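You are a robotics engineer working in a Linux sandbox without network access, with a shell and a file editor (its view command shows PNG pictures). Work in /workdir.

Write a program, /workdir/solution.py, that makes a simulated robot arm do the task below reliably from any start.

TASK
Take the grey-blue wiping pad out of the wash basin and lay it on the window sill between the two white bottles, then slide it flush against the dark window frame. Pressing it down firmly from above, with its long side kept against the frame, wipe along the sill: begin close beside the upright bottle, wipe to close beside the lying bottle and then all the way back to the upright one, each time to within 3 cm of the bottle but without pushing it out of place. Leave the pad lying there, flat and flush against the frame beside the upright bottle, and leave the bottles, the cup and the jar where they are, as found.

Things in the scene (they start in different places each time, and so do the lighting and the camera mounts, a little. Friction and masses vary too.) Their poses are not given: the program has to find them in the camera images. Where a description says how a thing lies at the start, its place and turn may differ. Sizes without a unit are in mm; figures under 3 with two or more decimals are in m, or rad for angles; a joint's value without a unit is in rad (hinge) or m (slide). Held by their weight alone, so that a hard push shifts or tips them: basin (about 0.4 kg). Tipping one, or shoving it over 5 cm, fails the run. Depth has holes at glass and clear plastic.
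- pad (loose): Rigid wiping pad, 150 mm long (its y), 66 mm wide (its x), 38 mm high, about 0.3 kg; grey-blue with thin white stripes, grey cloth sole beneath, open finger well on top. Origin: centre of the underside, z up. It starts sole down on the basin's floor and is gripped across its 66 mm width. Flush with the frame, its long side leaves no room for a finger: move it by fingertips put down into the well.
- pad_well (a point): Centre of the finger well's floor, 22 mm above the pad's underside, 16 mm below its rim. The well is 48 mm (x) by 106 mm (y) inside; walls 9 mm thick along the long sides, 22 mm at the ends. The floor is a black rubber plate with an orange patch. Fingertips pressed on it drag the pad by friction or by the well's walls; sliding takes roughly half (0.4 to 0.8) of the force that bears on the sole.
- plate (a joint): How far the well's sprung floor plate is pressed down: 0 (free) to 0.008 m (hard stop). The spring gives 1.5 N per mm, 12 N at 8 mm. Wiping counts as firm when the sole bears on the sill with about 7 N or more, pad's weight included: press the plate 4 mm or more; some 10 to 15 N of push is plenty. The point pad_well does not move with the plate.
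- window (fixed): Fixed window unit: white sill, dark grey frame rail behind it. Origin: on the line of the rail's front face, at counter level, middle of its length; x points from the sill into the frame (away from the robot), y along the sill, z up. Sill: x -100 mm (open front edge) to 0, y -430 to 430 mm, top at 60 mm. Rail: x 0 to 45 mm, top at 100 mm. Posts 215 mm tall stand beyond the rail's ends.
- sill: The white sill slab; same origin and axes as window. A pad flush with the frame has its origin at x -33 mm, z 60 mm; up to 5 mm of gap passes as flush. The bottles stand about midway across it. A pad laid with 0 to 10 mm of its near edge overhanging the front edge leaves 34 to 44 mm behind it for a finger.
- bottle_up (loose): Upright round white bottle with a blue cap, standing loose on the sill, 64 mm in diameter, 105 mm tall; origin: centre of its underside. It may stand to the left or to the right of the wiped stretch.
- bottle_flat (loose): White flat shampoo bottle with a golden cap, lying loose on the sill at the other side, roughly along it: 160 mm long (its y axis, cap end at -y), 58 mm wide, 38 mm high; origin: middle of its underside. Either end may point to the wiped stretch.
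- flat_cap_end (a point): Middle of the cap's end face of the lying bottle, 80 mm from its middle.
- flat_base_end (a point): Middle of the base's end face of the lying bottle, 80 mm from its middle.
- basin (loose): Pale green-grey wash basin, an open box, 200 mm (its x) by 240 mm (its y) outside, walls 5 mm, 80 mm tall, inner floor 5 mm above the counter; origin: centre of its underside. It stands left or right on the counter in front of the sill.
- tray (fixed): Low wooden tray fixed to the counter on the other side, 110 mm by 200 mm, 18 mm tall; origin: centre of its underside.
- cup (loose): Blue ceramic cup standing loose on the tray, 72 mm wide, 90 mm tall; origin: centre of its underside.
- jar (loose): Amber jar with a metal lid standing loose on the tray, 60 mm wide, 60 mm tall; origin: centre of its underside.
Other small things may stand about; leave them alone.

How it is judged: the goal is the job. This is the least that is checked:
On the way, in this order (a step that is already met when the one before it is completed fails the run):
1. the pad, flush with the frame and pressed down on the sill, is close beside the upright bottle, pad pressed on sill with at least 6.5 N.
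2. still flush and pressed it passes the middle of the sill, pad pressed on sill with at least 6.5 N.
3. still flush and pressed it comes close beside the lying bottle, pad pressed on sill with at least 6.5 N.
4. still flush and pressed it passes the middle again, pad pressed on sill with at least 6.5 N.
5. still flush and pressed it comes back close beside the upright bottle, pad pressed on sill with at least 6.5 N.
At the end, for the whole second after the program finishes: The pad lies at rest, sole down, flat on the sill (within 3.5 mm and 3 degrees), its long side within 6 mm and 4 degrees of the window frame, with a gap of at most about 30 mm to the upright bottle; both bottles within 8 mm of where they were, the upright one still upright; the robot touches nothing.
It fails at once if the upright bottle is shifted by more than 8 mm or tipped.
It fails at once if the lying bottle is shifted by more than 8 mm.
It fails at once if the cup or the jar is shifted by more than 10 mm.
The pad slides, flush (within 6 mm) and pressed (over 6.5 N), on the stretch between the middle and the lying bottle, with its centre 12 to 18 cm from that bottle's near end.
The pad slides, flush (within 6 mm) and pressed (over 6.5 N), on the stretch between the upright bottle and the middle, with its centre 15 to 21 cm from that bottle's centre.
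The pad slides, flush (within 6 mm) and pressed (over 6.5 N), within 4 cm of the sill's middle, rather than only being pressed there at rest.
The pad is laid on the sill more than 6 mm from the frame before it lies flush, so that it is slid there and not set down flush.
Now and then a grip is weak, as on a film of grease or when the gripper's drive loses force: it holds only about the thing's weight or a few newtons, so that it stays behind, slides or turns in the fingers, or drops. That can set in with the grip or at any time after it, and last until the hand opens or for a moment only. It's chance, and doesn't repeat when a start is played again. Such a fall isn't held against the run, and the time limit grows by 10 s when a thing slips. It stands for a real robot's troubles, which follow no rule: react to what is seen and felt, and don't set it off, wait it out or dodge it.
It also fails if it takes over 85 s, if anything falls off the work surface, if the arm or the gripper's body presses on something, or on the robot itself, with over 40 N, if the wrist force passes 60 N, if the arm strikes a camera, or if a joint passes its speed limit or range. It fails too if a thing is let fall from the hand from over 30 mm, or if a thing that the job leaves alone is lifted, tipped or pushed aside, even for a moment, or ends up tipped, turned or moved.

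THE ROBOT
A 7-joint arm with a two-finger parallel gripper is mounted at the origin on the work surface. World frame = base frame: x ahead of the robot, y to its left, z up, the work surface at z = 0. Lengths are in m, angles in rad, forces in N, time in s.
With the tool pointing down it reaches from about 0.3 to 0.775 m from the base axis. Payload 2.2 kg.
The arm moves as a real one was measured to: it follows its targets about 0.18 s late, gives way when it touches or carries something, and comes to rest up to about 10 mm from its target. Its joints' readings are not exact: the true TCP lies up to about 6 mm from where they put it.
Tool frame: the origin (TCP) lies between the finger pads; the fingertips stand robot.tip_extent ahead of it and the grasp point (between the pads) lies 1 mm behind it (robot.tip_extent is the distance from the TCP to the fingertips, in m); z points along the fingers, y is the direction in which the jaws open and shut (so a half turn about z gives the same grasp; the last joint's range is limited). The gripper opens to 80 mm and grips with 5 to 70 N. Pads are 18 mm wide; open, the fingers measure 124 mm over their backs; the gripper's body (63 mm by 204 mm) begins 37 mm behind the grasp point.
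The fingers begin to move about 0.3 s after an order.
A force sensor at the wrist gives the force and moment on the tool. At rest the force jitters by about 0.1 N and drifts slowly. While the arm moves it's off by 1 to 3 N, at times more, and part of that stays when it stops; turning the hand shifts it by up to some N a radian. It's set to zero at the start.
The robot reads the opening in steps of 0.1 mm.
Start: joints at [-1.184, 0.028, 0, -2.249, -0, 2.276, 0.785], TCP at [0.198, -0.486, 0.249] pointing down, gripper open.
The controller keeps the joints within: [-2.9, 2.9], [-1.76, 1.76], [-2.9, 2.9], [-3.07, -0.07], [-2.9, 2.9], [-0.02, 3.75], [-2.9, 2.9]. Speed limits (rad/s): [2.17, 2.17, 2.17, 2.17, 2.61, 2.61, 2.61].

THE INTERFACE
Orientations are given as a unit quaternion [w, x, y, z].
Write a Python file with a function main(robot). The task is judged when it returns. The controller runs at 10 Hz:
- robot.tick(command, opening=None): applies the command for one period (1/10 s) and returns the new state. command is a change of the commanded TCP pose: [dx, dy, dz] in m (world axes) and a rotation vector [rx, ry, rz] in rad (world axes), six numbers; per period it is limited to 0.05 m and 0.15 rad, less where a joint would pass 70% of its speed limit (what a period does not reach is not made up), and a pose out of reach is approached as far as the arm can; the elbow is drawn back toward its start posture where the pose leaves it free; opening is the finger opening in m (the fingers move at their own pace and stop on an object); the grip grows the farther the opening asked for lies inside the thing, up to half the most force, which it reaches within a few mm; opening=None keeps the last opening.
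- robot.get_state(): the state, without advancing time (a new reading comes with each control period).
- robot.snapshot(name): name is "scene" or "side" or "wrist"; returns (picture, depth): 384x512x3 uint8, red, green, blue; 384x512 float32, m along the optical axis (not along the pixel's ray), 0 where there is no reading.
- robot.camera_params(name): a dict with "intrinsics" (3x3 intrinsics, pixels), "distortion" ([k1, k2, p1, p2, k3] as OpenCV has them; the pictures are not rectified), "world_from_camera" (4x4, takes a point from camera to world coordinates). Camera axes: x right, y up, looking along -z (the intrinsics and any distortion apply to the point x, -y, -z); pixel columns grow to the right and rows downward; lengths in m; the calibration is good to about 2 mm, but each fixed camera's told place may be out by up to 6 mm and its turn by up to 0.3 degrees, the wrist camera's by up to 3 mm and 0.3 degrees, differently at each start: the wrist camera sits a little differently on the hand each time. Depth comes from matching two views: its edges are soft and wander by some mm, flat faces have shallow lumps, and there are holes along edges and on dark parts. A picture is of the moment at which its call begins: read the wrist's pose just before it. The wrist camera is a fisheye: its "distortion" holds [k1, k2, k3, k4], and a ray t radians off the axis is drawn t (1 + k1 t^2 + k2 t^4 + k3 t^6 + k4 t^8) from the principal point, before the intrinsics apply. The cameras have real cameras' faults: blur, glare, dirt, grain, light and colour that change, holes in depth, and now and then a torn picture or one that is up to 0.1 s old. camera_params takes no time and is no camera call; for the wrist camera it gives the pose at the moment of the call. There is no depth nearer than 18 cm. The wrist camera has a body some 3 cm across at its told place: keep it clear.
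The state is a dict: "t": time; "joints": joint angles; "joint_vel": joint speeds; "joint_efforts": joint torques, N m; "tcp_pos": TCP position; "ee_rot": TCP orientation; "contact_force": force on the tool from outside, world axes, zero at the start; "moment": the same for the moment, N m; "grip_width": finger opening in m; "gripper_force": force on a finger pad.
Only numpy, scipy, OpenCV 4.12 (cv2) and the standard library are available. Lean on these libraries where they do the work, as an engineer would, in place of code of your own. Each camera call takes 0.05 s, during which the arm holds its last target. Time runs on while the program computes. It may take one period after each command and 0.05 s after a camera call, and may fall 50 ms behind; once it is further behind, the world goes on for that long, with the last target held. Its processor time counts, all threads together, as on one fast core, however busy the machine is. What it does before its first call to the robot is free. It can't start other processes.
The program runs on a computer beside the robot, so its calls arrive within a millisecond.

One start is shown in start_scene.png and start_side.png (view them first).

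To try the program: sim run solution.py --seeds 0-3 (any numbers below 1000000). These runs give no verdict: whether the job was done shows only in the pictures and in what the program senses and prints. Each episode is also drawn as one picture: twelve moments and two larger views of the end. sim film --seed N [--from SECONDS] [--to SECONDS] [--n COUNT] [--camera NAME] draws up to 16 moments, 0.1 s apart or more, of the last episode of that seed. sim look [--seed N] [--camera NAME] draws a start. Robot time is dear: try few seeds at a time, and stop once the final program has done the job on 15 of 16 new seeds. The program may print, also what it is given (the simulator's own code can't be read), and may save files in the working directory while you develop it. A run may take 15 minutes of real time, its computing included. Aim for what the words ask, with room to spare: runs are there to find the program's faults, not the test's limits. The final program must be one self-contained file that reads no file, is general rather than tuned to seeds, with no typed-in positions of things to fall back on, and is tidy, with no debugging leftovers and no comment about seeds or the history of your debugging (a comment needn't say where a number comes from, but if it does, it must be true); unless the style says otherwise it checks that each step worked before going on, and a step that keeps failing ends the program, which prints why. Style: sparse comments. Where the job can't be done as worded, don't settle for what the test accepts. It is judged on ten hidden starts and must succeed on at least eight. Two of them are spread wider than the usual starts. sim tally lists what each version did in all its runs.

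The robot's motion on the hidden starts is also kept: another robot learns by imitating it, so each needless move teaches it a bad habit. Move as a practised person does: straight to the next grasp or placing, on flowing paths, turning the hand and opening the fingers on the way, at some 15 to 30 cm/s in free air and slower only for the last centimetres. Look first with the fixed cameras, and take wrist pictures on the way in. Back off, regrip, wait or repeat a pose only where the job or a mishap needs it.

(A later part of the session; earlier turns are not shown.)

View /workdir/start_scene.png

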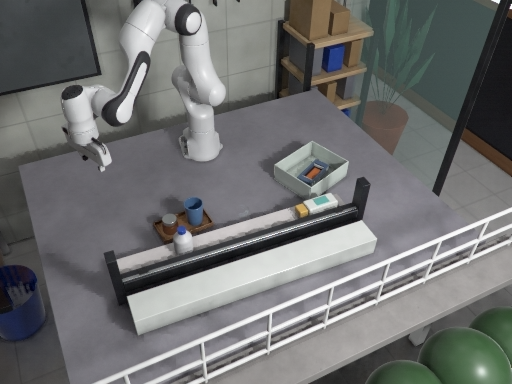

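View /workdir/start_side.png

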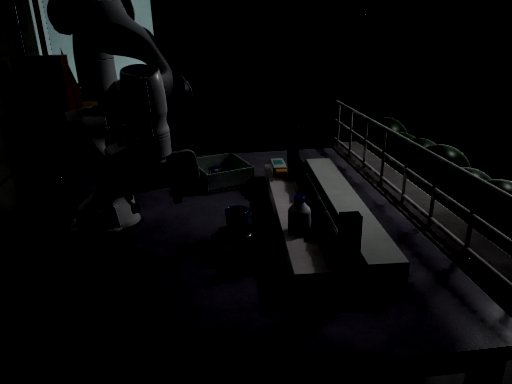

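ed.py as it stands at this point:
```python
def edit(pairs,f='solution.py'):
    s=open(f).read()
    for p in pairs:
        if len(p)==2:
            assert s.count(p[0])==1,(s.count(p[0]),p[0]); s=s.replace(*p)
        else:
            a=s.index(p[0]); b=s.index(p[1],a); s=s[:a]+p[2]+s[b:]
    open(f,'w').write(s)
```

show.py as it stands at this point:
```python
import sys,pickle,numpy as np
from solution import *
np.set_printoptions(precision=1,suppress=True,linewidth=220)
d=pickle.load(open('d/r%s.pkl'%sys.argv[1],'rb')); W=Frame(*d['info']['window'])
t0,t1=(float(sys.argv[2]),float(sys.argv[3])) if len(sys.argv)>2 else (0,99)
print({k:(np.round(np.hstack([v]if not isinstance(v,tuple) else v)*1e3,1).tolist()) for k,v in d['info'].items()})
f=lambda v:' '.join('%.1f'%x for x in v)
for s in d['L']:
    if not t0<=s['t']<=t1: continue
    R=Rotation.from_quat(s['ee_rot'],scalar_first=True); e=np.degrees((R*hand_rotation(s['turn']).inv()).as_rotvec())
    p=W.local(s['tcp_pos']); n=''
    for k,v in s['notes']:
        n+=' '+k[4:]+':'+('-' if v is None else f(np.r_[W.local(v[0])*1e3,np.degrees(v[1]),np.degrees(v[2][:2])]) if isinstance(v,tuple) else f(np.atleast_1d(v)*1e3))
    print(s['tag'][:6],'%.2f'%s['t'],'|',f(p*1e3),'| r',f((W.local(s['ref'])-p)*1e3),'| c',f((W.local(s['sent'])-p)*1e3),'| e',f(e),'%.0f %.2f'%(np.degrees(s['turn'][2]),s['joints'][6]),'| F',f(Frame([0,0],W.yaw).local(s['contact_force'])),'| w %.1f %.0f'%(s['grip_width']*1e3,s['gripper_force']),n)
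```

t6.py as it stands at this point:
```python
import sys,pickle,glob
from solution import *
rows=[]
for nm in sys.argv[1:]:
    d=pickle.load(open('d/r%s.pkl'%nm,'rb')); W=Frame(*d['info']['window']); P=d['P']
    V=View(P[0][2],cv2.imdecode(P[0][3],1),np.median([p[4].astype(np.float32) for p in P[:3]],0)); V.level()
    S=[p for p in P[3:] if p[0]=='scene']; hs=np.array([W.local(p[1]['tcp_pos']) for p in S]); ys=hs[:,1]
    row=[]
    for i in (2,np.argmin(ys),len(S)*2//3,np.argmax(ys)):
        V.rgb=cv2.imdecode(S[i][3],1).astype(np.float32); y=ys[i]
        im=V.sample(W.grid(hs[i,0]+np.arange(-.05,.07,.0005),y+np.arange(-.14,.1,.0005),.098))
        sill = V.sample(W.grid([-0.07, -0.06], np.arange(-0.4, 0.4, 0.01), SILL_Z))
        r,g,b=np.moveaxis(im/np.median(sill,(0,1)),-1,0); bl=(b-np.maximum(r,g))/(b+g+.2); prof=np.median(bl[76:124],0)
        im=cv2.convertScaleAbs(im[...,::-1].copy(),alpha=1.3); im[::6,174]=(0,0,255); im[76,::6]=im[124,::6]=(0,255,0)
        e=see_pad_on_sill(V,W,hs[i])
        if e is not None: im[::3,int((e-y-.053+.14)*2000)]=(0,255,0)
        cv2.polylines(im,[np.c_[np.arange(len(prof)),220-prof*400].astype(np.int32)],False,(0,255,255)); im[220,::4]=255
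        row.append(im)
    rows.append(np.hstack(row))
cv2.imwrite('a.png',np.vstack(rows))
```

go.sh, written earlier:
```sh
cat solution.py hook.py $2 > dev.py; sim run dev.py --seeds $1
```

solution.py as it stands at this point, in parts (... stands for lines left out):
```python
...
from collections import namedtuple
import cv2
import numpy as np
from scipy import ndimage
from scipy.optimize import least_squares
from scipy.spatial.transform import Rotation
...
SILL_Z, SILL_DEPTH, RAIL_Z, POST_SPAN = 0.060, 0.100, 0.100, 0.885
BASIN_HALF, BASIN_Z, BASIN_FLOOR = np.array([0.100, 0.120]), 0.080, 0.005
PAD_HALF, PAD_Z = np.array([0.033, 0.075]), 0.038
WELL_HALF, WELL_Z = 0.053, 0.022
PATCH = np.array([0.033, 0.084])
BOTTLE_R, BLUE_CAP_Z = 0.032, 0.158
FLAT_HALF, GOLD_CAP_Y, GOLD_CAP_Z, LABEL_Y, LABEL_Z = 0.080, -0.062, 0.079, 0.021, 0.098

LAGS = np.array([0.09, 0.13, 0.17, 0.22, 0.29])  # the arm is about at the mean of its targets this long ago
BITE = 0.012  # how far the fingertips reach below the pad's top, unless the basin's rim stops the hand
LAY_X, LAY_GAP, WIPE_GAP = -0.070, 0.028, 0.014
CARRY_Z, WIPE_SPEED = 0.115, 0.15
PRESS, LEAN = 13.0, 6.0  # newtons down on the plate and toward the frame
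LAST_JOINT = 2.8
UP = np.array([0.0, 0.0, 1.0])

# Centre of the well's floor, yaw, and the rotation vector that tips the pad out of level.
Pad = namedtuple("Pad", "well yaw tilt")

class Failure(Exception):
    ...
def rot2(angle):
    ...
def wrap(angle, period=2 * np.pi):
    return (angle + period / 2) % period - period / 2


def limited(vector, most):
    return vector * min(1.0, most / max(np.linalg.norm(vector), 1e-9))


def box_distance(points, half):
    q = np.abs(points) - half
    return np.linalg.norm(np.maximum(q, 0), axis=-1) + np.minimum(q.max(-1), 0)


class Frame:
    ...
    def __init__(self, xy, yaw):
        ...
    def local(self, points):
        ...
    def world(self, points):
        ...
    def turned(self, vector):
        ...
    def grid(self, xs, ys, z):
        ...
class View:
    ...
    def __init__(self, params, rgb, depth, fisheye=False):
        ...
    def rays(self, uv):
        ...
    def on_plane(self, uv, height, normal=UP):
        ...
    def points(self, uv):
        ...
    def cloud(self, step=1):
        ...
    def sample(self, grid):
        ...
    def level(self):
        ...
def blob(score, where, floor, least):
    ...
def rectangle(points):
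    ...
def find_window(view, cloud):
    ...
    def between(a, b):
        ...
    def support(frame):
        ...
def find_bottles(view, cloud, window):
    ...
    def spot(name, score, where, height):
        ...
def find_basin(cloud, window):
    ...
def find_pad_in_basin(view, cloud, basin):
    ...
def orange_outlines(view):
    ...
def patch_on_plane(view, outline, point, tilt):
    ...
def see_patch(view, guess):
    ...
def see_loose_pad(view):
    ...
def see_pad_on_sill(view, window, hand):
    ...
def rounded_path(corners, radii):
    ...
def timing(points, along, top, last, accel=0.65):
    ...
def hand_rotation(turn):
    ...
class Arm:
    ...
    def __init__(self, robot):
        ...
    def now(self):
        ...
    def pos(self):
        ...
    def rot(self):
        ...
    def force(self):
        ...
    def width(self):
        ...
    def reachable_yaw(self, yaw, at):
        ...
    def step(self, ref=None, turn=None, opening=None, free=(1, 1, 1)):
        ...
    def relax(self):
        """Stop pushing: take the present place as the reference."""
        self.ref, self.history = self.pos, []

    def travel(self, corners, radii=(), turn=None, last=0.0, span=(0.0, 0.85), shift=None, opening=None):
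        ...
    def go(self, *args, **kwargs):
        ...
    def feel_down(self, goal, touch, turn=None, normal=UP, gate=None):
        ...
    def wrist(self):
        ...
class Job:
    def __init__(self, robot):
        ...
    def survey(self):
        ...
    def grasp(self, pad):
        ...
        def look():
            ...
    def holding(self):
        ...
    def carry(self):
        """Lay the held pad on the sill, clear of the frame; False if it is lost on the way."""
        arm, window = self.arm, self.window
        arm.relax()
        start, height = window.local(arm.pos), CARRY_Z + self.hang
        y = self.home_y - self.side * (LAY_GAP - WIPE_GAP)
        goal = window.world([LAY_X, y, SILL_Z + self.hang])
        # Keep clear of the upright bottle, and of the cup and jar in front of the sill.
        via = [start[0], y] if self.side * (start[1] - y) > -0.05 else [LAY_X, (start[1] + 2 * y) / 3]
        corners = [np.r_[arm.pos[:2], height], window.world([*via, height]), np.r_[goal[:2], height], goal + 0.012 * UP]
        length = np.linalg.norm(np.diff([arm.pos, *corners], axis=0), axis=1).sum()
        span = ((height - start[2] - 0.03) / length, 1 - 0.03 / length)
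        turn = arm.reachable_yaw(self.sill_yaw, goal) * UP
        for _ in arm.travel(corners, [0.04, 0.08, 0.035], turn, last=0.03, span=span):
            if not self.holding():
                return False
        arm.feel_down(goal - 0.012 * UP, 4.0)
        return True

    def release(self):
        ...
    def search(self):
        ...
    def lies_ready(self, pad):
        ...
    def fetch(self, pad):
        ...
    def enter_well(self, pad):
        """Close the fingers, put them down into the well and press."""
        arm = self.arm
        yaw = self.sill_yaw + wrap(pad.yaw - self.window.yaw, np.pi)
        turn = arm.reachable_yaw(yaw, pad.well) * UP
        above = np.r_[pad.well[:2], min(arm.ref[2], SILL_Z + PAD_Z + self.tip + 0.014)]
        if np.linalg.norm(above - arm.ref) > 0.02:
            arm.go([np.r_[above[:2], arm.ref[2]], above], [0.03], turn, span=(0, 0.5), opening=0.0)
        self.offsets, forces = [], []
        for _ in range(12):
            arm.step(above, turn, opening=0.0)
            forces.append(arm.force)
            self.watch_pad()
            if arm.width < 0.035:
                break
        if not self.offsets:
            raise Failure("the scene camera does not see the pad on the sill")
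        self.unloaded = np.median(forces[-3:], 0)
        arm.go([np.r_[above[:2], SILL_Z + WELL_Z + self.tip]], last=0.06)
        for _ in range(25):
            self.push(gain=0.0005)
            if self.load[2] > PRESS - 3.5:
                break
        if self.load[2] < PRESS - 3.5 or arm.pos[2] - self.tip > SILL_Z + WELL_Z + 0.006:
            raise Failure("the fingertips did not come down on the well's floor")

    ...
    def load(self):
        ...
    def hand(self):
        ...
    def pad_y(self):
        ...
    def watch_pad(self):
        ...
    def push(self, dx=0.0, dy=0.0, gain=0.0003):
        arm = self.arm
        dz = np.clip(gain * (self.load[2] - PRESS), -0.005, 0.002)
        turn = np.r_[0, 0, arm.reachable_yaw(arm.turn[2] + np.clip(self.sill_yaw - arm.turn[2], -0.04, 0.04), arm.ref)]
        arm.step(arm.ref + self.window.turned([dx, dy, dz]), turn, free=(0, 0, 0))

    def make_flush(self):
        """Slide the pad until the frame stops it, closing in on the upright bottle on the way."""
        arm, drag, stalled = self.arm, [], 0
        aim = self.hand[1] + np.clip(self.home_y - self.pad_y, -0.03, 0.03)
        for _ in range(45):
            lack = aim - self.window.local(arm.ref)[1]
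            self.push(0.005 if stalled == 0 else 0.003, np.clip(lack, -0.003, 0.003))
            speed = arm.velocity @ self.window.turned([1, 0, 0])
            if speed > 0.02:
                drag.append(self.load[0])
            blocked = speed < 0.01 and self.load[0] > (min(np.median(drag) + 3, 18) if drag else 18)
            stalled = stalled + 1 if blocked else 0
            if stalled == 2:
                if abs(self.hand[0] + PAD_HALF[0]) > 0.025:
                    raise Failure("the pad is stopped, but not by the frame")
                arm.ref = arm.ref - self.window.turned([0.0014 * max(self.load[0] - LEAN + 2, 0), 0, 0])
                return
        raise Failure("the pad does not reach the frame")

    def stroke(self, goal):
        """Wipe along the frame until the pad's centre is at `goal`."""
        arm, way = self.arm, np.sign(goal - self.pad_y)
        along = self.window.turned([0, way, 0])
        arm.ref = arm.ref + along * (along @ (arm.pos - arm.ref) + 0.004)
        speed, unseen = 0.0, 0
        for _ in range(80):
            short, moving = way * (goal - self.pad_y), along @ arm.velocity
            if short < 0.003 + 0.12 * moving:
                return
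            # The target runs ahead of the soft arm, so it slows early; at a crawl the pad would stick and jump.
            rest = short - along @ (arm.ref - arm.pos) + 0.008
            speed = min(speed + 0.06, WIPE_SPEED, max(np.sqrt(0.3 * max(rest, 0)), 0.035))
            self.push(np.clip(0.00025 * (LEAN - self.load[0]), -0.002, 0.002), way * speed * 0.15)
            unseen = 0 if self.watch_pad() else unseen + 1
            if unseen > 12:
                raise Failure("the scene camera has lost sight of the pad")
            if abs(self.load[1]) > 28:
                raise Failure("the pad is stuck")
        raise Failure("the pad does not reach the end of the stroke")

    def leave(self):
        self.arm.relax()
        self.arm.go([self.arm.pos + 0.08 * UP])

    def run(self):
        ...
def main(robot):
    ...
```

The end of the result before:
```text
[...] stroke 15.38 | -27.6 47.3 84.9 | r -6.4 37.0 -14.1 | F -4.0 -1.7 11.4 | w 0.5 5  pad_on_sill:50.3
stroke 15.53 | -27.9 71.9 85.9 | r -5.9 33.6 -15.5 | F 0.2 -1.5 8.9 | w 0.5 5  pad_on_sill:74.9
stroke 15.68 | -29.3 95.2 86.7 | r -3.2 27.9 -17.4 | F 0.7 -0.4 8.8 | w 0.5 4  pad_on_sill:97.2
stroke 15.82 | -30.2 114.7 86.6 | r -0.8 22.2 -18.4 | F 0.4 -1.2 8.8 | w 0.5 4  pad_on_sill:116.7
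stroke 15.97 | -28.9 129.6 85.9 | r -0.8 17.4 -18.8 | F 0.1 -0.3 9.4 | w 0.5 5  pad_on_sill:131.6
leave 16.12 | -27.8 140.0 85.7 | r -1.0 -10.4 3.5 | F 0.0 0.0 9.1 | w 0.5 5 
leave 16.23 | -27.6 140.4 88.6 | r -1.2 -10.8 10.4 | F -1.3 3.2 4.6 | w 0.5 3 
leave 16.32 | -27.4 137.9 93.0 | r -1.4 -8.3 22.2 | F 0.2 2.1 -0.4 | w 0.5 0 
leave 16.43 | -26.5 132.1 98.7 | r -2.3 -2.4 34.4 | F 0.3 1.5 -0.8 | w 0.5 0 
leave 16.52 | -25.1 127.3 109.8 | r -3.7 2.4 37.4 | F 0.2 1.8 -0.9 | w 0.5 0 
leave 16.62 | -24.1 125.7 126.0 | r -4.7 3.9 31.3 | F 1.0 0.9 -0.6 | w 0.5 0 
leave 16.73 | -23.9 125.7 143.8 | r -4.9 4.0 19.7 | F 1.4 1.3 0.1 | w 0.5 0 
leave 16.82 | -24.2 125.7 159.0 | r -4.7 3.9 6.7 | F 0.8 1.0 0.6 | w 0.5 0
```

```bash
cd /workdir; python3 - <<'E'
from ed import edit
edit([
("PRESS, LEAN = 13.0, 6.0  # newtons down on the plate and toward the frame","PRESS, LEAN = (12.5, 17.0), (5.5, 11.0)  # bands of force down on the plate and toward the frame"),
("def box_distance",'''def excess(value, band):
    return value - np.clip(value, *band)


def box_distance'''),
("gain * (self.load[2] - PRESS)","gain * excess(self.load[2], PRESS)"),
("if self.load[2] > PRESS - 3.5:","if self.load[2] > PRESS[0] - 3.5:"),
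("if self.load[2] < PRESS - 3.5 or","if self.load[2] < PRESS[0] - 3.5 or"),
("0.0014 * max(self.load[0] - LEAN + 2, 0)","0.0014 * max(self.load[0] - LEAN[0], 0)"),
("np.clip(0.00025 * (LEAN - self.load[0]), -0.002, 0.002)","np.clip(-0.0004 * excess(self.load[0], LEAN), -0.002, 0.003)"),
("            if short < 0.003 + 0.12","            self.push(np.clip(-0.0004",'''            if short < 0.003 + 0.1 * moving:
                return
            # Slower than this floor, the pad would stick and jump.
            speed = min(speed + 0.06, WIPE_SPEED, max(2.4 * (short - 0.012), 0.035))
'''),
("        self.arm.relax()\n        self.arm.go([self.arm.pos + 0.08 * UP])","        self.arm.relax()\n        self.arm.go([self.arm.ref + self.window.turned([-0.008, 0, 0.08])])"),
("self.ref, self.history = self.pos, []","self.ref, self.history = self.pos + 0.1 * self.velocity, []"),
("        # Keep clear of the upright bottle, and","        length = ",'''        # Round the bottles, and get over the sill early, where a dropped pad lands flat.
        if self.side * (y - start[1]) < 0.1:
            via = [start[0], y]
        else:
            via = [LAY_X, self.side * max(self.side * start[1] + 0.08, self.side * self.far_y + 0.03)]
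        corners = [np.r_[arm.pos[:2], height], window.world([*via, height]), goal + 0.04 * UP, goal + 0.012 * UP]
'''),
("[0.04, 0.08, 0.035]","[0.04, 0.08, 0.03]"),
])
E
cat > summ.py <<'E'

def _summ():
    j=_J[0]; W=j.window; S=[l for l in _L if l['tag']=='stroke']
    if S:
        F=np.array([Frame([0,0],W.yaw).local(l['contact_force']-j.unloaded) for l in S]); P=W.local([l['tcp_pos'] for l in S])
        c=np.polyfit(P[:,1],P[:,0],1); e=P[:,0]-np.polyval(c,P[:,1])
        print('STROKE z %.1f..%.1f lean %.1f..%.1f drag %.1f xback %.1f zrange %.1f miss %d/%d q7 %.2f'%(F[:,2].min(),F[:,2].max(),-F[:,0].max(),-F[:,0].min(),np.median(abs(F[:,1])),(np.median(e)-e.min())*1e3,np.ptp(P[:,2])*1e3,sum(n[1] is None for l in S for n in l['notes']),len(S),max(l['joints'][6] for l in _L)))
    C=[l for l in _L if l['tag']=='carry']; T={}
    for a,b in zip(_L,_L[1:]): T[b['tag'][:5]]=round(T.get(b['tag'][:5],0)+b['t']-a['t'],1)
    print('  grip min %.0f hang %.1f'%(min(l['gripper_force'] for l in C),j.hang*1e3),T)
_a0=_after
def _after(j):
    _summ(); _a0(j)
E
cat after.py summ.py > x.py; bash go.sh 20-27 x.py | grep -v drawn
```

```text
seed 20: ran (24.36 s, 0.16 s of it while the program computed)
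  peaks (forces smoothed over 0.04 s; joint_speed as a share of its limit): {'wrist_N': 26.13, 'joint_speed': 0.45}
  printed:
    STROKE z 10.8..18.8 lean 0.5..15.5 drag 6.5 xback 0.4 zrange 1.0 miss 0/32 q7 2.69
      grip min 35 hang 38.1 {'grasp': 6.4, 'carry': 4.4, 'relea': 1.0, 'enter': 2.0, 'make_': 1.3, 'strok': 4.4, 'leave': 0.9}
    REST [[-1.0, 12.1, 0.0], [1.0, 7.7, -3.0]]
    CHECK t=21.1 gap 14.4  to frame 1.1  yaw -1.5  cap-scene dy 1.0 edge dx 6.5
    d/r1633.pkl
seed 21: ran (22.57 s, 0.17 s of it while the program computed)
  peaks (forces smoothed over 0.04 s; joint_speed as a share of its limit): {'wrist_N': 29.16, 'joint_speed': 0.35}
  printed:
    STROKE z 9.1..21.9 lean 1.5..16.5 drag 6.5 xback 0.6 zrange 1.4 miss 0/30 q7 0.79
      grip min 35 hang 33.2 {'grasp': 5.7, 'carry': 3.9, 'relea': 1.0, 'enter': 1.8, 'make_': 1.3, 'strok': 4.3, 'leave': 0.9}
    REST [[1.0, 12.4, -4.0], [-1.0, 1.7, -1.0]]
    CHECK t=19.4 gap 7.4  to frame 0.8  yaw -1.6  cap-scene dy -3.1 edge dx 4.0
    d/r588.pkl
seed 22: ran (22.12 s, 0.17 s of it while the program computed)
  peaks (forces smoothed over 0.04 s; joint_speed as a share of its limit): {'wrist_N': 24.38, 'joint_speed': 0.41}
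  printed:
    STROKE z 10.6..18.4 lean 0.6..16.3 drag 6.4 xback 0.5 zrange 0.6 miss 0/32 q7 0.79
      grip min 35 hang 36.5 {'grasp': 4.9, 'carry': 3.7, 'relea': 1.0, 'enter': 2.0, 'make_': 1.1, 'strok': 4.5, 'leave': 1.0}
    REST [[1.0, 2.8, 4.0], [-1.0, 8.2, 8.0]]
    CHECK t=19.0 gap 15.7  to frame 0.8  yaw -1.7  cap-scene dy -10.6 edge dx -3.5
    d/r1786.pkl
seed 23: ran (20.86 s, 0.16 s of it while the program computed)
  peaks (forces smoothed over 0.04 s; joint_speed as a share of its limit): {'wrist_N': 25.53, 'joint_speed': 0.48}
  printed:
    STROKE z 10.1..19.3 lean 1.8..15.4 drag 5.7 xback 0.4 zrange 0.9 miss 0/28 q7 2.78
      grip min 35 hang 37.9 {'grasp': 4.0, 'carry': 3.7, 'relea': 1.0, 'enter': 2.0, 'make_': 1.3, 'strok': 4.1, 'leave': 0.9}
    REST [[-1.0, 17.2, 1.0], [1.0, 7.3, -2.0]]
    CHECK t=17.6 gap 15.3  to frame 0.4  yaw -1.0  cap-scene dy -1.8 edge dx 5.5
    d/r5892.pkl
seed 24: ran (20.48 s, 0.13 s of it while the program computed)
  peaks (forces smoothed over 0.04 s; joint_speed as a share of its limit): {'wrist_N': 26.4, 'joint_speed': 0.42}
  printed:
    STROKE z 9.6..19.8 lean 0.6..15.4 drag 6.6 xback 0.4 zrange 1.1 miss 0/29 q7 2.85
      grip min 35 hang 38.6 {'grasp': 3.2, 'carry': 4.1, 'relea': 1.0, 'enter': 2.0, 'make_': 1.2, 'strok': 4.2, 'leave': 0.9}
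    REST [[-1.0, 3.1, 4.0], [1.0, 8.3, 0.0]]
    CHECK t=17.2 gap 11.3  to frame 0.9  yaw -1.8  cap-scene dy -5.2 edge dx 6.5
    d/r3283.pkl
seed 25: ran (20.43 s, 0.13 s of it while the program computed)
  peaks (forces smoothed over 0.04 s; joint_speed as a share of its limit): {'wrist_N': 26.55, 'joint_speed': 0.32}
  printed:
    STROKE z 10.4..20.1 lean 1.3..15.6 drag 5.0 xback 0.6 zrange 1.0 miss 0/30 q7 2.72
      grip min 35 hang 38.0 {'grasp': 3.1, 'carry': 4.2, 'relea': 1.0, 'enter': 2.0, 'make_': 1.1, 'strok': 4.3, 'leave': 0.9}
    REST [[-1.0, 8.7, -7.0], [1.0, 8.3, -9.0]]
    CHECK t=17.3 gap 13.9  to frame 0.5  yaw -1.6  cap-scene dy 6.2 edge dx -0.5
    d/r6876.pkl
seed 26: ran (22.39 s, 0.14 s of it while the program computed)
  peaks (forces smoothed over 0.04 s; joint_speed as a share of its limit): {'wrist_N': 25.65, 'joint_speed': 0.35}
  printed:
    STROKE z 10.0..19.5 lean 0.6..14.8 drag 6.3 xback 0.4 zrange 1.3 miss 3/31 q7 0.79
      grip min 35 hang 38.8 {'grasp': 5.3, 'carry': 4.0, 'relea': 1.0, 'enter': 1.9, 'make_': 1.1, 'strok': 4.3, 'leave': 1.0}
    REST [[1.0, 12.7, 11.0], [-1.0, 10.3, 24.0]]
    CHECK t=19.2 gap 2.4  to frame 0.7  yaw -2.0  cap-scene dy -10.2 edge dx -5.0
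    d/r15.pkl
seed 27: ran (20.71 s, 0.16 s of it while the program computed)
  peaks (forces smoothed over 0.04 s; joint_speed as a share of its limit): {'wrist_N': 25.73, 'joint_speed': 0.39}
  printed:
    STROKE z 10.1..19.4 lean -0.1..14.6 drag 5.3 xback 0.5 zrange 1.0 miss 0/29 q7 2.82
      grip min 35 hang 39.0 {'grasp': 3.1, 'carry': 4.2, 'relea': 1.0, 'enter': 2.0, 'make_': 1.3, 'strok': 4.0, 'leave': 1.0}
    REST [[-1.0, 5.8, -3.0], [1.0, 9.5, -4.0]]
    CHECK t=17.5 gap 13.3  to frame 1.3  yaw -2.0  cap-scene dy -1.4 edge dx 4.5
    d/r8178.pkl
8 run
```

```bash
cd /workdir; python3 show.py 5892 12.3 17.2 | cut -d'|' -f1,2,3,6,7; python3 show.py 15 11 18.8 | grep -v make_f| cut -d'|' -f1,2,3,6,7;  python3 show.py 588 3.8 6.2 | cut -d'|' -f1,2,3,5,6,7; python3 t6.py 15 1786 588
```

View /workdir/a.png

```text
{'tip': [8.0], 'window': [654.8, -26.5, -66.0], 'side': [1000.0], 'home_y': [192.8], 'far_y': [-79.5], 'sill_yaw': [-1636.8], 'hang': [37.9], 'unloaded': [-49.6, -2158.0, 1.7]}
make_f 12.31 | -32.4 195.4 84.5 | r 20.4 2.4 -23.4 | F -11.4 -4.8 18.9 | w 0.5 10 
make_f 12.41 | -32.1 195.4 84.7 | r 25.1 2.4 -23.0 | F -10.9 -4.1 14.7 | w 0.5 7 
make_f 12.51 | -31.7 195.3 84.8 | r 27.7 2.5 -23.1 | F -13.3 -4.0 14.6 | w 0.5 7 
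stroke 12.61 | -31.6 195.2 84.8 | r 15.6 -12.8 -23.1 | F -12.9 -2.5 15.1 | w 0.5 8  pad_on_sill:194.2
stroke 12.76 | -31.5 194.7 84.7 | r 14.8 -30.4 -23.0 | F -14.6 1.8 18.6 | w 0.5 9  pad_on_sill:193.7
stroke 12.91 | -31.0 193.0 84.5 | r 12.8 -51.1 -22.4 | F -14.4 6.5 18.9 | w 0.5 9  pad_on_sill:192.0
stroke 13.06 | -31.1 179.7 84.5 | r 11.4 -60.4 -21.7 | F -15.0 6.9 18.0 | w 0.5 9  pad_on_sill:178.7
stroke 13.21 | -31.1 155.0 84.4 | r 9.8 -58.1 -21.4 | F -15.3 5.3 18.8 | w 0.5 9  pad_on_sill:155.0
stroke 13.36 | -30.9 127.9 84.4 | r 7.8 -53.6 -20.8 | F -13.1 4.9 18.7 | w 0.5 9  pad_on_sill:127.9
stroke 13.51 | -30.9 102.7 84.4 | r 7.0 -50.8 -20.3 | F -12.1 4.2 17.5 | w 0.5 9  pad_on_sill:101.7
stroke 13.66 | -30.9 78.6 84.3 | r 6.5 -49.3 -20.1 | F -11.0 3.9 16.2 | w 0.5 9  pad_on_sill:77.6
stroke 13.81 | -30.8 55.0 84.3 | r 6.4 -48.2 -20.1 | F -10.8 4.6 16.6 | w 0.5 8  pad_on_sill:55.0
stroke 13.96 | -30.8 31.5 84.3 | r 6.3 -47.1 -20.1 | F -10.2 4.4 16.9 | w 0.5 8  pad_on_sill:31.5
stroke 14.11 | -30.7 8.1 84.3 | r 6.3 -46.3 -20.1 | F -10.5 4.1 16.1 | w 0.5 8  pad_on_sill:8.1
stroke 14.26 | -30.7 -15.2 84.3 | r 6.2 -45.5 -20.1 | F -10.8 3.9 16.7 | w 0.5 8  pad_on_sill:-15.2
stroke 14.41 | -30.7 -39.0 84.5 | r 6.2 -40.5 -20.2 | F -6.2 1.7 11.0 | w 0.5 6  pad_on_sill:-38.0
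stroke 14.56 | -30.8 -63.2 84.5 | r 6.3 -26.5 -20.7 | F -3.9 1.3 10.9 | w 0.5 6  pad_on_sill:-62.2
stroke 14.71 | -30.8 -78.6 84.7 | r 6.9 28.4 -21.4 | F -2.9 -1.9 10.4 | w 0.5 6  pad_on_sill:-77.6
stroke 14.86 | -30.5 -72.5 84.3 | r 7.7 40.3 -21.6 | F -11.6 -10.3 19.3 | w 0.5 10  pad_on_sill:-71.5
stroke 15.01 | -30.4 -57.9 84.3 | r 7.3 48.1 -20.9 | F -11.8 -10.7 18.3 | w 0.5 9  pad_on_sill:-57.9
stroke 15.16 | -30.4 -36.8 84.3 | r 6.9 49.5 -20.6 | F -12.1 -9.5 18.4 | w 0.5 9  pad_on_sill:-36.8
stroke 15.31 | -30.5 -12.4 84.3 | r 6.5 47.7 -20.2 | F -11.3 -8.8 17.4 | w 0.5 9  pad_on_sill:-13.4
stroke 15.46 | -30.8 13.7 84.5 | r 6.7 44.1 -20.2 | F -4.4 -6.1 11.7 | w 0.5 6  pad_on_sill:14.7
stroke 15.61 | -31.0 41.3 85.2 | r 7.3 39.0 -21.2 | F -1.7 -5.2 10.1 | w 0.5 5  pad_on_sill:41.3
stroke 15.76 | -31.0 65.5 85.2 | r 8.8 37.2 -21.8 | F -2.4 -5.4 11.2 | w 0.5 5  pad_on_sill:65.5
stroke 15.91 | -31.1 86.8 84.5 | r 10.0 38.5 -21.6 | F -3.2 -6.0 12.4 | w 0.5 6  pad_on_sill:86.8
stroke 16.06 | -31.1 107.8 84.5 | r 10.9 39.9 -21.6 | F -4.8 -7.5 12.6 | w 0.5 6  pad_on_sill:104.8
stroke 16.21 | -31.1 130.1 84.5 | r 11.2 40.2 -21.6 | F -4.5 -6.2 11.9 | w 0.5 6  pad_on_sill:129.1
stroke 16.36 | -31.1 152.9 84.5 | r 11.6 36.0 -21.8 | F -3.9 -6.2 12.0 | w 0.5 6  pad_on_sill:151.9
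stroke 16.51 | -31.1 173.4 84.6 | r 12.2 25.8 -22.0 | F -4.8 -6.7 11.3 | w 0.5 6  pad_on_sill:171.4
stroke 16.66 | -31.1 187.5 84.6 | r 12.5 17.0 -22.4 | F -5.5 -6.2 12.0 | w 0.5 6  pad_on_sill:185.5
leave 16.81 | -31.1 194.0 84.8 | r -0.3 2.9 3.1 | F -3.5 -5.7 10.5 | w 0.5 6 
leave 16.91 | -31.0 194.6 87.6 | r -1.4 2.3 9.9 | F -4.3 -4.7 6.7 | w 0.5 4 
leave 17.01 | -30.6 195.0 93.0 | r -3.4 1.8 20.8 | F 0.3 -2.4 -0.3 | w 0.5 0 
leave 17.11 | -30.0 197.0 99.1 | r -5.8 -0.1 32.5 | F -0.3 -3.0 -0.5 | w 0.5 0 
{'tip': [8.0], 'window': [610.4, -30.5, 35.7], 'side': [-1000.0], 'home_y': [-163.4], 'far_y': [137.6], 'sill_yaw': [1606.5], 'hang': [38.8], 'unloaded': [-507.0, 146.9, -402.6]}
enter_ 11.09 | -62.6 -153.1 121.2 | r -3.5 0.6 -2.4 | F -0.2 0.0 -0.3 | w 73.8 0  pad_on_sill:-146.1
enter_ 11.24 | -63.5 -154.2 121.0 | r -2.6 1.8 -2.2 | F -0.5 0.5 -0.4 | w 59.3 0  pad_on_sill:-146.2
enter_ 11.39 | -63.7 -154.1 120.9 | r -2.3 1.7 -2.0 | F -0.5 0.0 -0.6 | w 44.4 0  pad_on_sill:-146.1
enter_ 11.54 | -63.7 -153.6 120.8 | r -2.4 1.1 -2.0 | F -0.5 0.2 -0.2 | w 29.3 0  pad_on_sill:-145.6
enter_ 11.69 | -63.6 -153.2 120.7 | r -2.4 0.7 -5.2 | F -0.4 0.2 -0.1 | w 14.4 0 
enter_ 11.79 | -64.4 -152.8 120.0 | r -1.7 0.3 -14.2 | F -0.2 0.4 0.1 | w 4.4 0 
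enter_ 11.89 | -66.6 -152.1 117.0 | r 0.6 -0.4 -21.8 | F -0.9 0.8 1.1 | w 0.6 0 
enter_ 11.99 | -68.6 -151.5 110.1 | r 2.6 -0.9 -20.1 | F -0.5 0.0 0.9 | w 0.5 0 
enter_ 12.09 | -69.5 -151.5 100.8 | r 3.5 -1.0 -15.8 | F -0.5 0.3 0.1 | w 0.5 0 
enter_ 12.19 | -69.8 -151.5 91.4 | r 3.7 -1.0 -11.4 | F -0.4 1.0 0.7 | w 0.5 1 
enter_ 12.29 | -69.6 -151.5 86.0 | r 3.5 -1.0 -11.0 | F -4.4 1.7 8.1 | w 0.5 5 
enter_ 12.39 | -68.5 -151.8 86.0 | r 2.5 -0.7 -13.0 | F -4.0 1.5 8.4 | w 0.5 4 
enter_ 12.49 | -67.8 -152.1 86.2 | r 1.7 -0.4 -15.1 | F -3.8 1.3 8.5 | w 0.5 4 
enter_ 12.59 | -67.6 -152.1 86.1 | r 1.5 -0.4 -16.7 | F -3.9 1.2 9.2 | w 0.5 4 
stroke 13.79 | -42.6 -165.8 84.5 | r 14.7 12.9 -20.2 | F -15.3 1.9 15.1 | w 0.5 8  pad_on_sill:-140.8
stroke 13.94 | -42.7 -165.3 84.4 | r 13.2 30.4 -20.0 | F -14.9 -3.3 17.9 | w 0.5 9  pad_on_sill:-
stroke 14.09 | -42.7 -164.4 84.2 | r 11.9 52.0 -19.4 | F -14.3 -9.6 17.9 | w 0.5 9  pad_on_sill:-158.4
stroke 14.24 | -42.7 -153.7 84.2 | r 10.8 63.8 -19.0 | F -13.9 -9.0 17.9 | w 0.5 9  pad_on_sill:-133.7
stroke 14.39 | -42.7 -130.1 84.2 | r 9.7 62.7 -18.6 | F -13.7 -9.2 19.0 | w 0.5 9  pad_on_sill:-
stroke 14.54 | -42.6 -103.4 84.1 | r 8.8 58.5 -17.8 | F -13.9 -9.1 17.9 | w 0.5 9  pad_on_sill:-84.4
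stroke 14.69 | -42.4 -78.2 84.1 | r 7.7 55.8 -17.4 | F -13.8 -7.8 17.9 | w 0.5 9  pad_on_sill:-62.2
stroke 14.84 | -42.3 -54.3 84.1 | r 6.7 54.4 -17.0 | F -12.7 -10.0 17.1 | w 0.5 9  pad_on_sill:-33.3
stroke 14.99 | -42.3 -30.6 84.1 | r 6.1 53.2 -16.9 | F -11.7 -8.6 16.9 | w 0.5 9  pad_on_sill:-8.6
stroke 15.14 | -42.2 -6.8 84.1 | r 6.0 52.0 -16.7 | F -11.6 -8.4 17.7 | w 0.5 8  pad_on_sill:8.2
stroke 15.29 | -42.1 16.8 84.1 | r 5.8 50.8 -16.4 | F -11.3 -8.3 16.0 | w 0.5 8  pad_on_sill:33.8
stroke 15.44 | -42.0 40.3 84.1 | r 5.7 49.9 -16.4 | F -10.6 -8.0 17.0 | w 0.5 8  pad_on_sill:54.3
stroke 15.59 | -42.0 63.7 84.1 | r 5.7 49.0 -16.3 | F -9.1 -7.6 14.7 | w 0.5 7  pad_on_sill:77.7
stroke 15.74 | -42.0 90.0 84.5 | r 5.8 39.9 -16.8 | F -5.4 -4.5 11.1 | w 0.5 5  pad_on_sill:101.0
stroke 15.89 | -42.2 113.8 85.1 | r 6.2 23.8 -17.6 | F -2.7 -2.5 9.6 | w 0.5 5  pad_on_sill:124.8
stroke 16.04 | -42.2 126.8 85.2 | r 7.5 -25.9 -18.5 | F -1.1 -0.5 10.1 | w 0.5 5  pad_on_sill:136.8
stroke 16.19 | -41.9 120.9 84.3 | r 9.1 -38.0 -18.1 | F -7.8 6.4 11.2 | w 0.5 6  pad_on_sill:131.9
stroke 16.34 | -41.8 108.9 84.0 | r 9.1 -48.5 -18.2 | F -10.8 9.5 18.9 | w 0.5 9  pad_on_sill:121.9
stroke 16.49 | -41.7 91.2 84.0 | r 9.0 -53.4 -17.5 | F -12.3 9.8 18.4 | w 0.5 9  pad_on_sill:103.2
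stroke 16.64 | -41.7 68.4 84.1 | r 8.7 -53.1 -17.0 | F -12.0 9.7 19.1 | w 0.5 9  pad_on_sill:81.4
stroke 16.79 | -41.9 43.6 84.1 | r 8.6 -50.8 -16.2 | F -11.3 8.6 16.8 | w 0.5 8  pad_on_sill:59.6
stroke 16.94 | -42.1 16.6 84.6 | r 8.8 -46.2 -16.7 | F -5.4 5.0 11.2 | w 0.5 5  pad_on_sill:30.6
stroke 17.09 | -42.3 -11.2 85.3 | r 9.2 -41.0 -17.7 | F -3.2 4.8 10.2 | w 0.5 5  pad_on_sill:1.8
stroke 17.24 | -42.3 -34.9 84.9 | r 10.4 -39.8 -17.8 | F -5.1 5.2 10.9 | w 0.5 5  pad_on_sill:-17.9
stroke 17.39 | -42.4 -55.9 84.3 | r 10.8 -41.2 -17.6 | F -4.3 5.2 11.9 | w 0.5 6  pad_on_sill:-
stroke 17.54 | -42.5 -77.3 84.5 | r 11.6 -42.4 -17.8 | F -5.9 5.3 10.5 | w 0.5 6  pad_on_sill:-61.3
stroke 17.69 | -42.6 -100.0 84.6 | r 11.7 -42.2 -18.5 | F -5.6 5.1 10.1 | w 0.5 6  pad_on_sill:-82.0
stroke 17.84 | -42.7 -123.0 84.5 | r 12.0 -41.6 -18.9 | F -6.1 6.1 10.0 | w 0.5 6  pad_on_sill:-102.0
stroke 17.99 | -42.8 -145.5 84.4 | r 12.1 -35.9 -19.4 | F -6.3 5.3 10.3 | w 0.5 6  pad_on_sill:-120.5
stroke 18.14 | -42.9 -164.6 84.4 | r 12.2 -26.4 -20.0 | F -6.4 5.6 12.2 | w 0.5 6  pad_on_sill:-140.6
stroke 18.29 | -43.0 -177.1 84.4 | r 12.3 -19.2 -20.0 | F -7.3 5.0 13.0 | w 0.5 6  pad_on_sill:-153.1
leave 18.44 | -43.0 -183.1 84.6 | r -0.3 -2.3 3.1 | F -4.9 4.8 10.7 | w 0.5 6 
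leave 18.54 | -42.9 -183.7 86.9 | r -1.4 -1.8 10.5 | F -5.9 4.1 7.1 | w 0.5 4 
leave 18.64 | -42.8 -183.9 91.7 | r -3.1 -1.6 21.8 | F -1.9 1.3 0.4 | w 0.5 0 
leave 18.74 | -42.0 -185.6 97.8 | r -5.8 0.1 33.6 | F -0.9 0.5 -1.3 | w 0.5 0 
{'tip': [8.0], 'window': [556.9, 37.9, -64.7], 'side': [-1000.0], 'home_y': [-146.0], 'far_y': [143.0], 'sill_yaw': [1506.1], 'hang': [33.2], 'unloaded': [-2205.4, -805.2, -60.5]}
grasp 3.88 | -272.1 245.2 177.0 | r -3.2 14.7 -39.0 | e 0.6 0.2 0.0 107 -0.38 | F -2.5 -1.2 0.7 | w 80.0 0  patch:-276.1 257.0 27.0 16.7 0.0 0.0
grasp 4.03 | -272.0 255.0 149.7 | r -3.0 3.1 -43.3 | e 0.3 0.3 1.6 107 -0.34 | F -3.0 -1.2 0.8 | w 80.0 0  patch:-277.9 260.0 27.0 17.0 0.0 0.0
grasp 4.17 | -273.3 258.6 118.7 | r -2.6 0.9 -35.5 | e 0.2 0.5 1.9 107 -0.26 | F -1.8 -2.1 0.3 | w 80.0 0  patch:-277.3 256.5 27.0 17.0 0.0 0.0
grasp 4.33 | -275.0 259.6 90.6 | r -1.9 -1.9 -21.8 | e 0.2 0.8 1.5 107 -0.20 | F -2.3 -0.6 -0.9 | w 80.0 0  patch:-277.6 255.9 27.0 17.1 0.0 0.0
grasp 4.47 | -276.8 259.6 70.4 | r -0.6 -2.7 -5.4 | e 0.3 1.2 0.9 107 -0.15 | F -1.7 -2.6 -1.1 | w 80.0 0  patch:-281.3 260.3 27.0 16.6 0.0 0.0
grasp 4.62 | -277.7 259.3 61.0 | r 0.0 -2.8 1.0 | e 0.2 1.3 0.5 107 -0.13 | F -2.3 -1.0 -0.4 | w 80.0 0 
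grasp 4.72 | -277.4 259.4 59.6 | r -0.3 -2.9 -0.6 | e 0.2 1.0 0.2 107 -0.12 | F -2.3 -1.1 -0.3 | w 80.0 0 
grasp 4.83 | -276.8 259.6 59.3 | r -0.9 -3.1 -3.3 | e 0.2 0.7 0.1 107 -0.11 | F -1.8 -1.4 0.1 | w 80.0 0 
grasp 4.92 | -276.2 259.8 58.9 | r -1.5 -3.3 -5.9 | e 0.1 0.4 0.0 107 -0.11 | F -2.1 -0.8 0.5 | w 80.0 0 
grasp 5.03 | -275.8 259.7 57.7 | r -1.9 -3.2 -7.7 | e 0.1 0.1 -0.0 107 -0.10 | F -1.9 -1.3 0.7 | w 80.0 0 
grasp 5.12 | -275.8 259.4 55.3 | r -1.9 -2.9 -8.3 | e 0.0 0.0 -0.0 107 -0.10 | F -1.8 -0.8 0.6 | w 80.0 0 
grasp 5.22 | -276.1 258.7 51.8 | r -1.6 -2.2 -7.8 | e 0.0 -0.0 -0.0 107 -0.10 | F -2.1 -1.6 0.0 | w 80.0 0 
grasp 5.33 | -276.6 257.9 47.7 | r -1.1 -1.4 -6.7 | e 0.0 0.0 -0.1 107 -0.10 | F -2.1 -1.5 -0.2 | w 80.0 0 
grasp 5.42 | -277.2 257.1 43.7 | r -0.5 -0.6 -5.7 | e -0.0 0.0 -0.1 107 -0.10 | F -2.0 -0.9 1.0 | w 80.0 0 
grasp 5.53 | -277.7 256.4 40.1 | r 0.0 0.1 -5.1 | e -0.0 0.1 -0.1 107 -0.10 | F -0.1 -0.6 2.6 | w 80.0 0 
grasp 5.62 | -276.8 255.9 38.2 | r -0.8 0.6 -3.2 | e 0.1 -0.1 -0.1 107 -0.10 | F -0.2 -1.1 1.8 | w 80.0 0 
grasp 5.72 | -276.0 255.4 37.3 | r -1.6 1.1 -2.3 | e 0.1 -0.3 -0.2 107 -0.10 | F -0.3 -1.1 2.1 | w 80.0 0 
grasp 5.83 | -275.8 255.4 37.2 | r -1.8 1.1 -2.2 | e 0.1 -0.4 -0.1 107 -0.10 | F -0.1 -1.5 2.3 | w 80.0 0 
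grasp 5.92 | -276.0 255.5 37.1 | r -1.7 1.0 -2.1 | e -0.0 -0.4 -0.1 107 -0.10 | F -0.3 -1.6 2.2 | w 80.0 0 
grasp 6.03 | -276.2 255.6 37.1 | r -1.5 0.9 -2.1 | e -0.0 -0.4 0.0 107 -0.10 | F -0.5 -1.5 2.2 | w 73.8 0 
grasp 6.12 | -276.2 255.7 37.0 | r -1.5 0.8 -2.0 | e -0.1 -0.5 0.0 107 -0.10 | F -0.7 -1.8 2.8 | w 65.8 35
```

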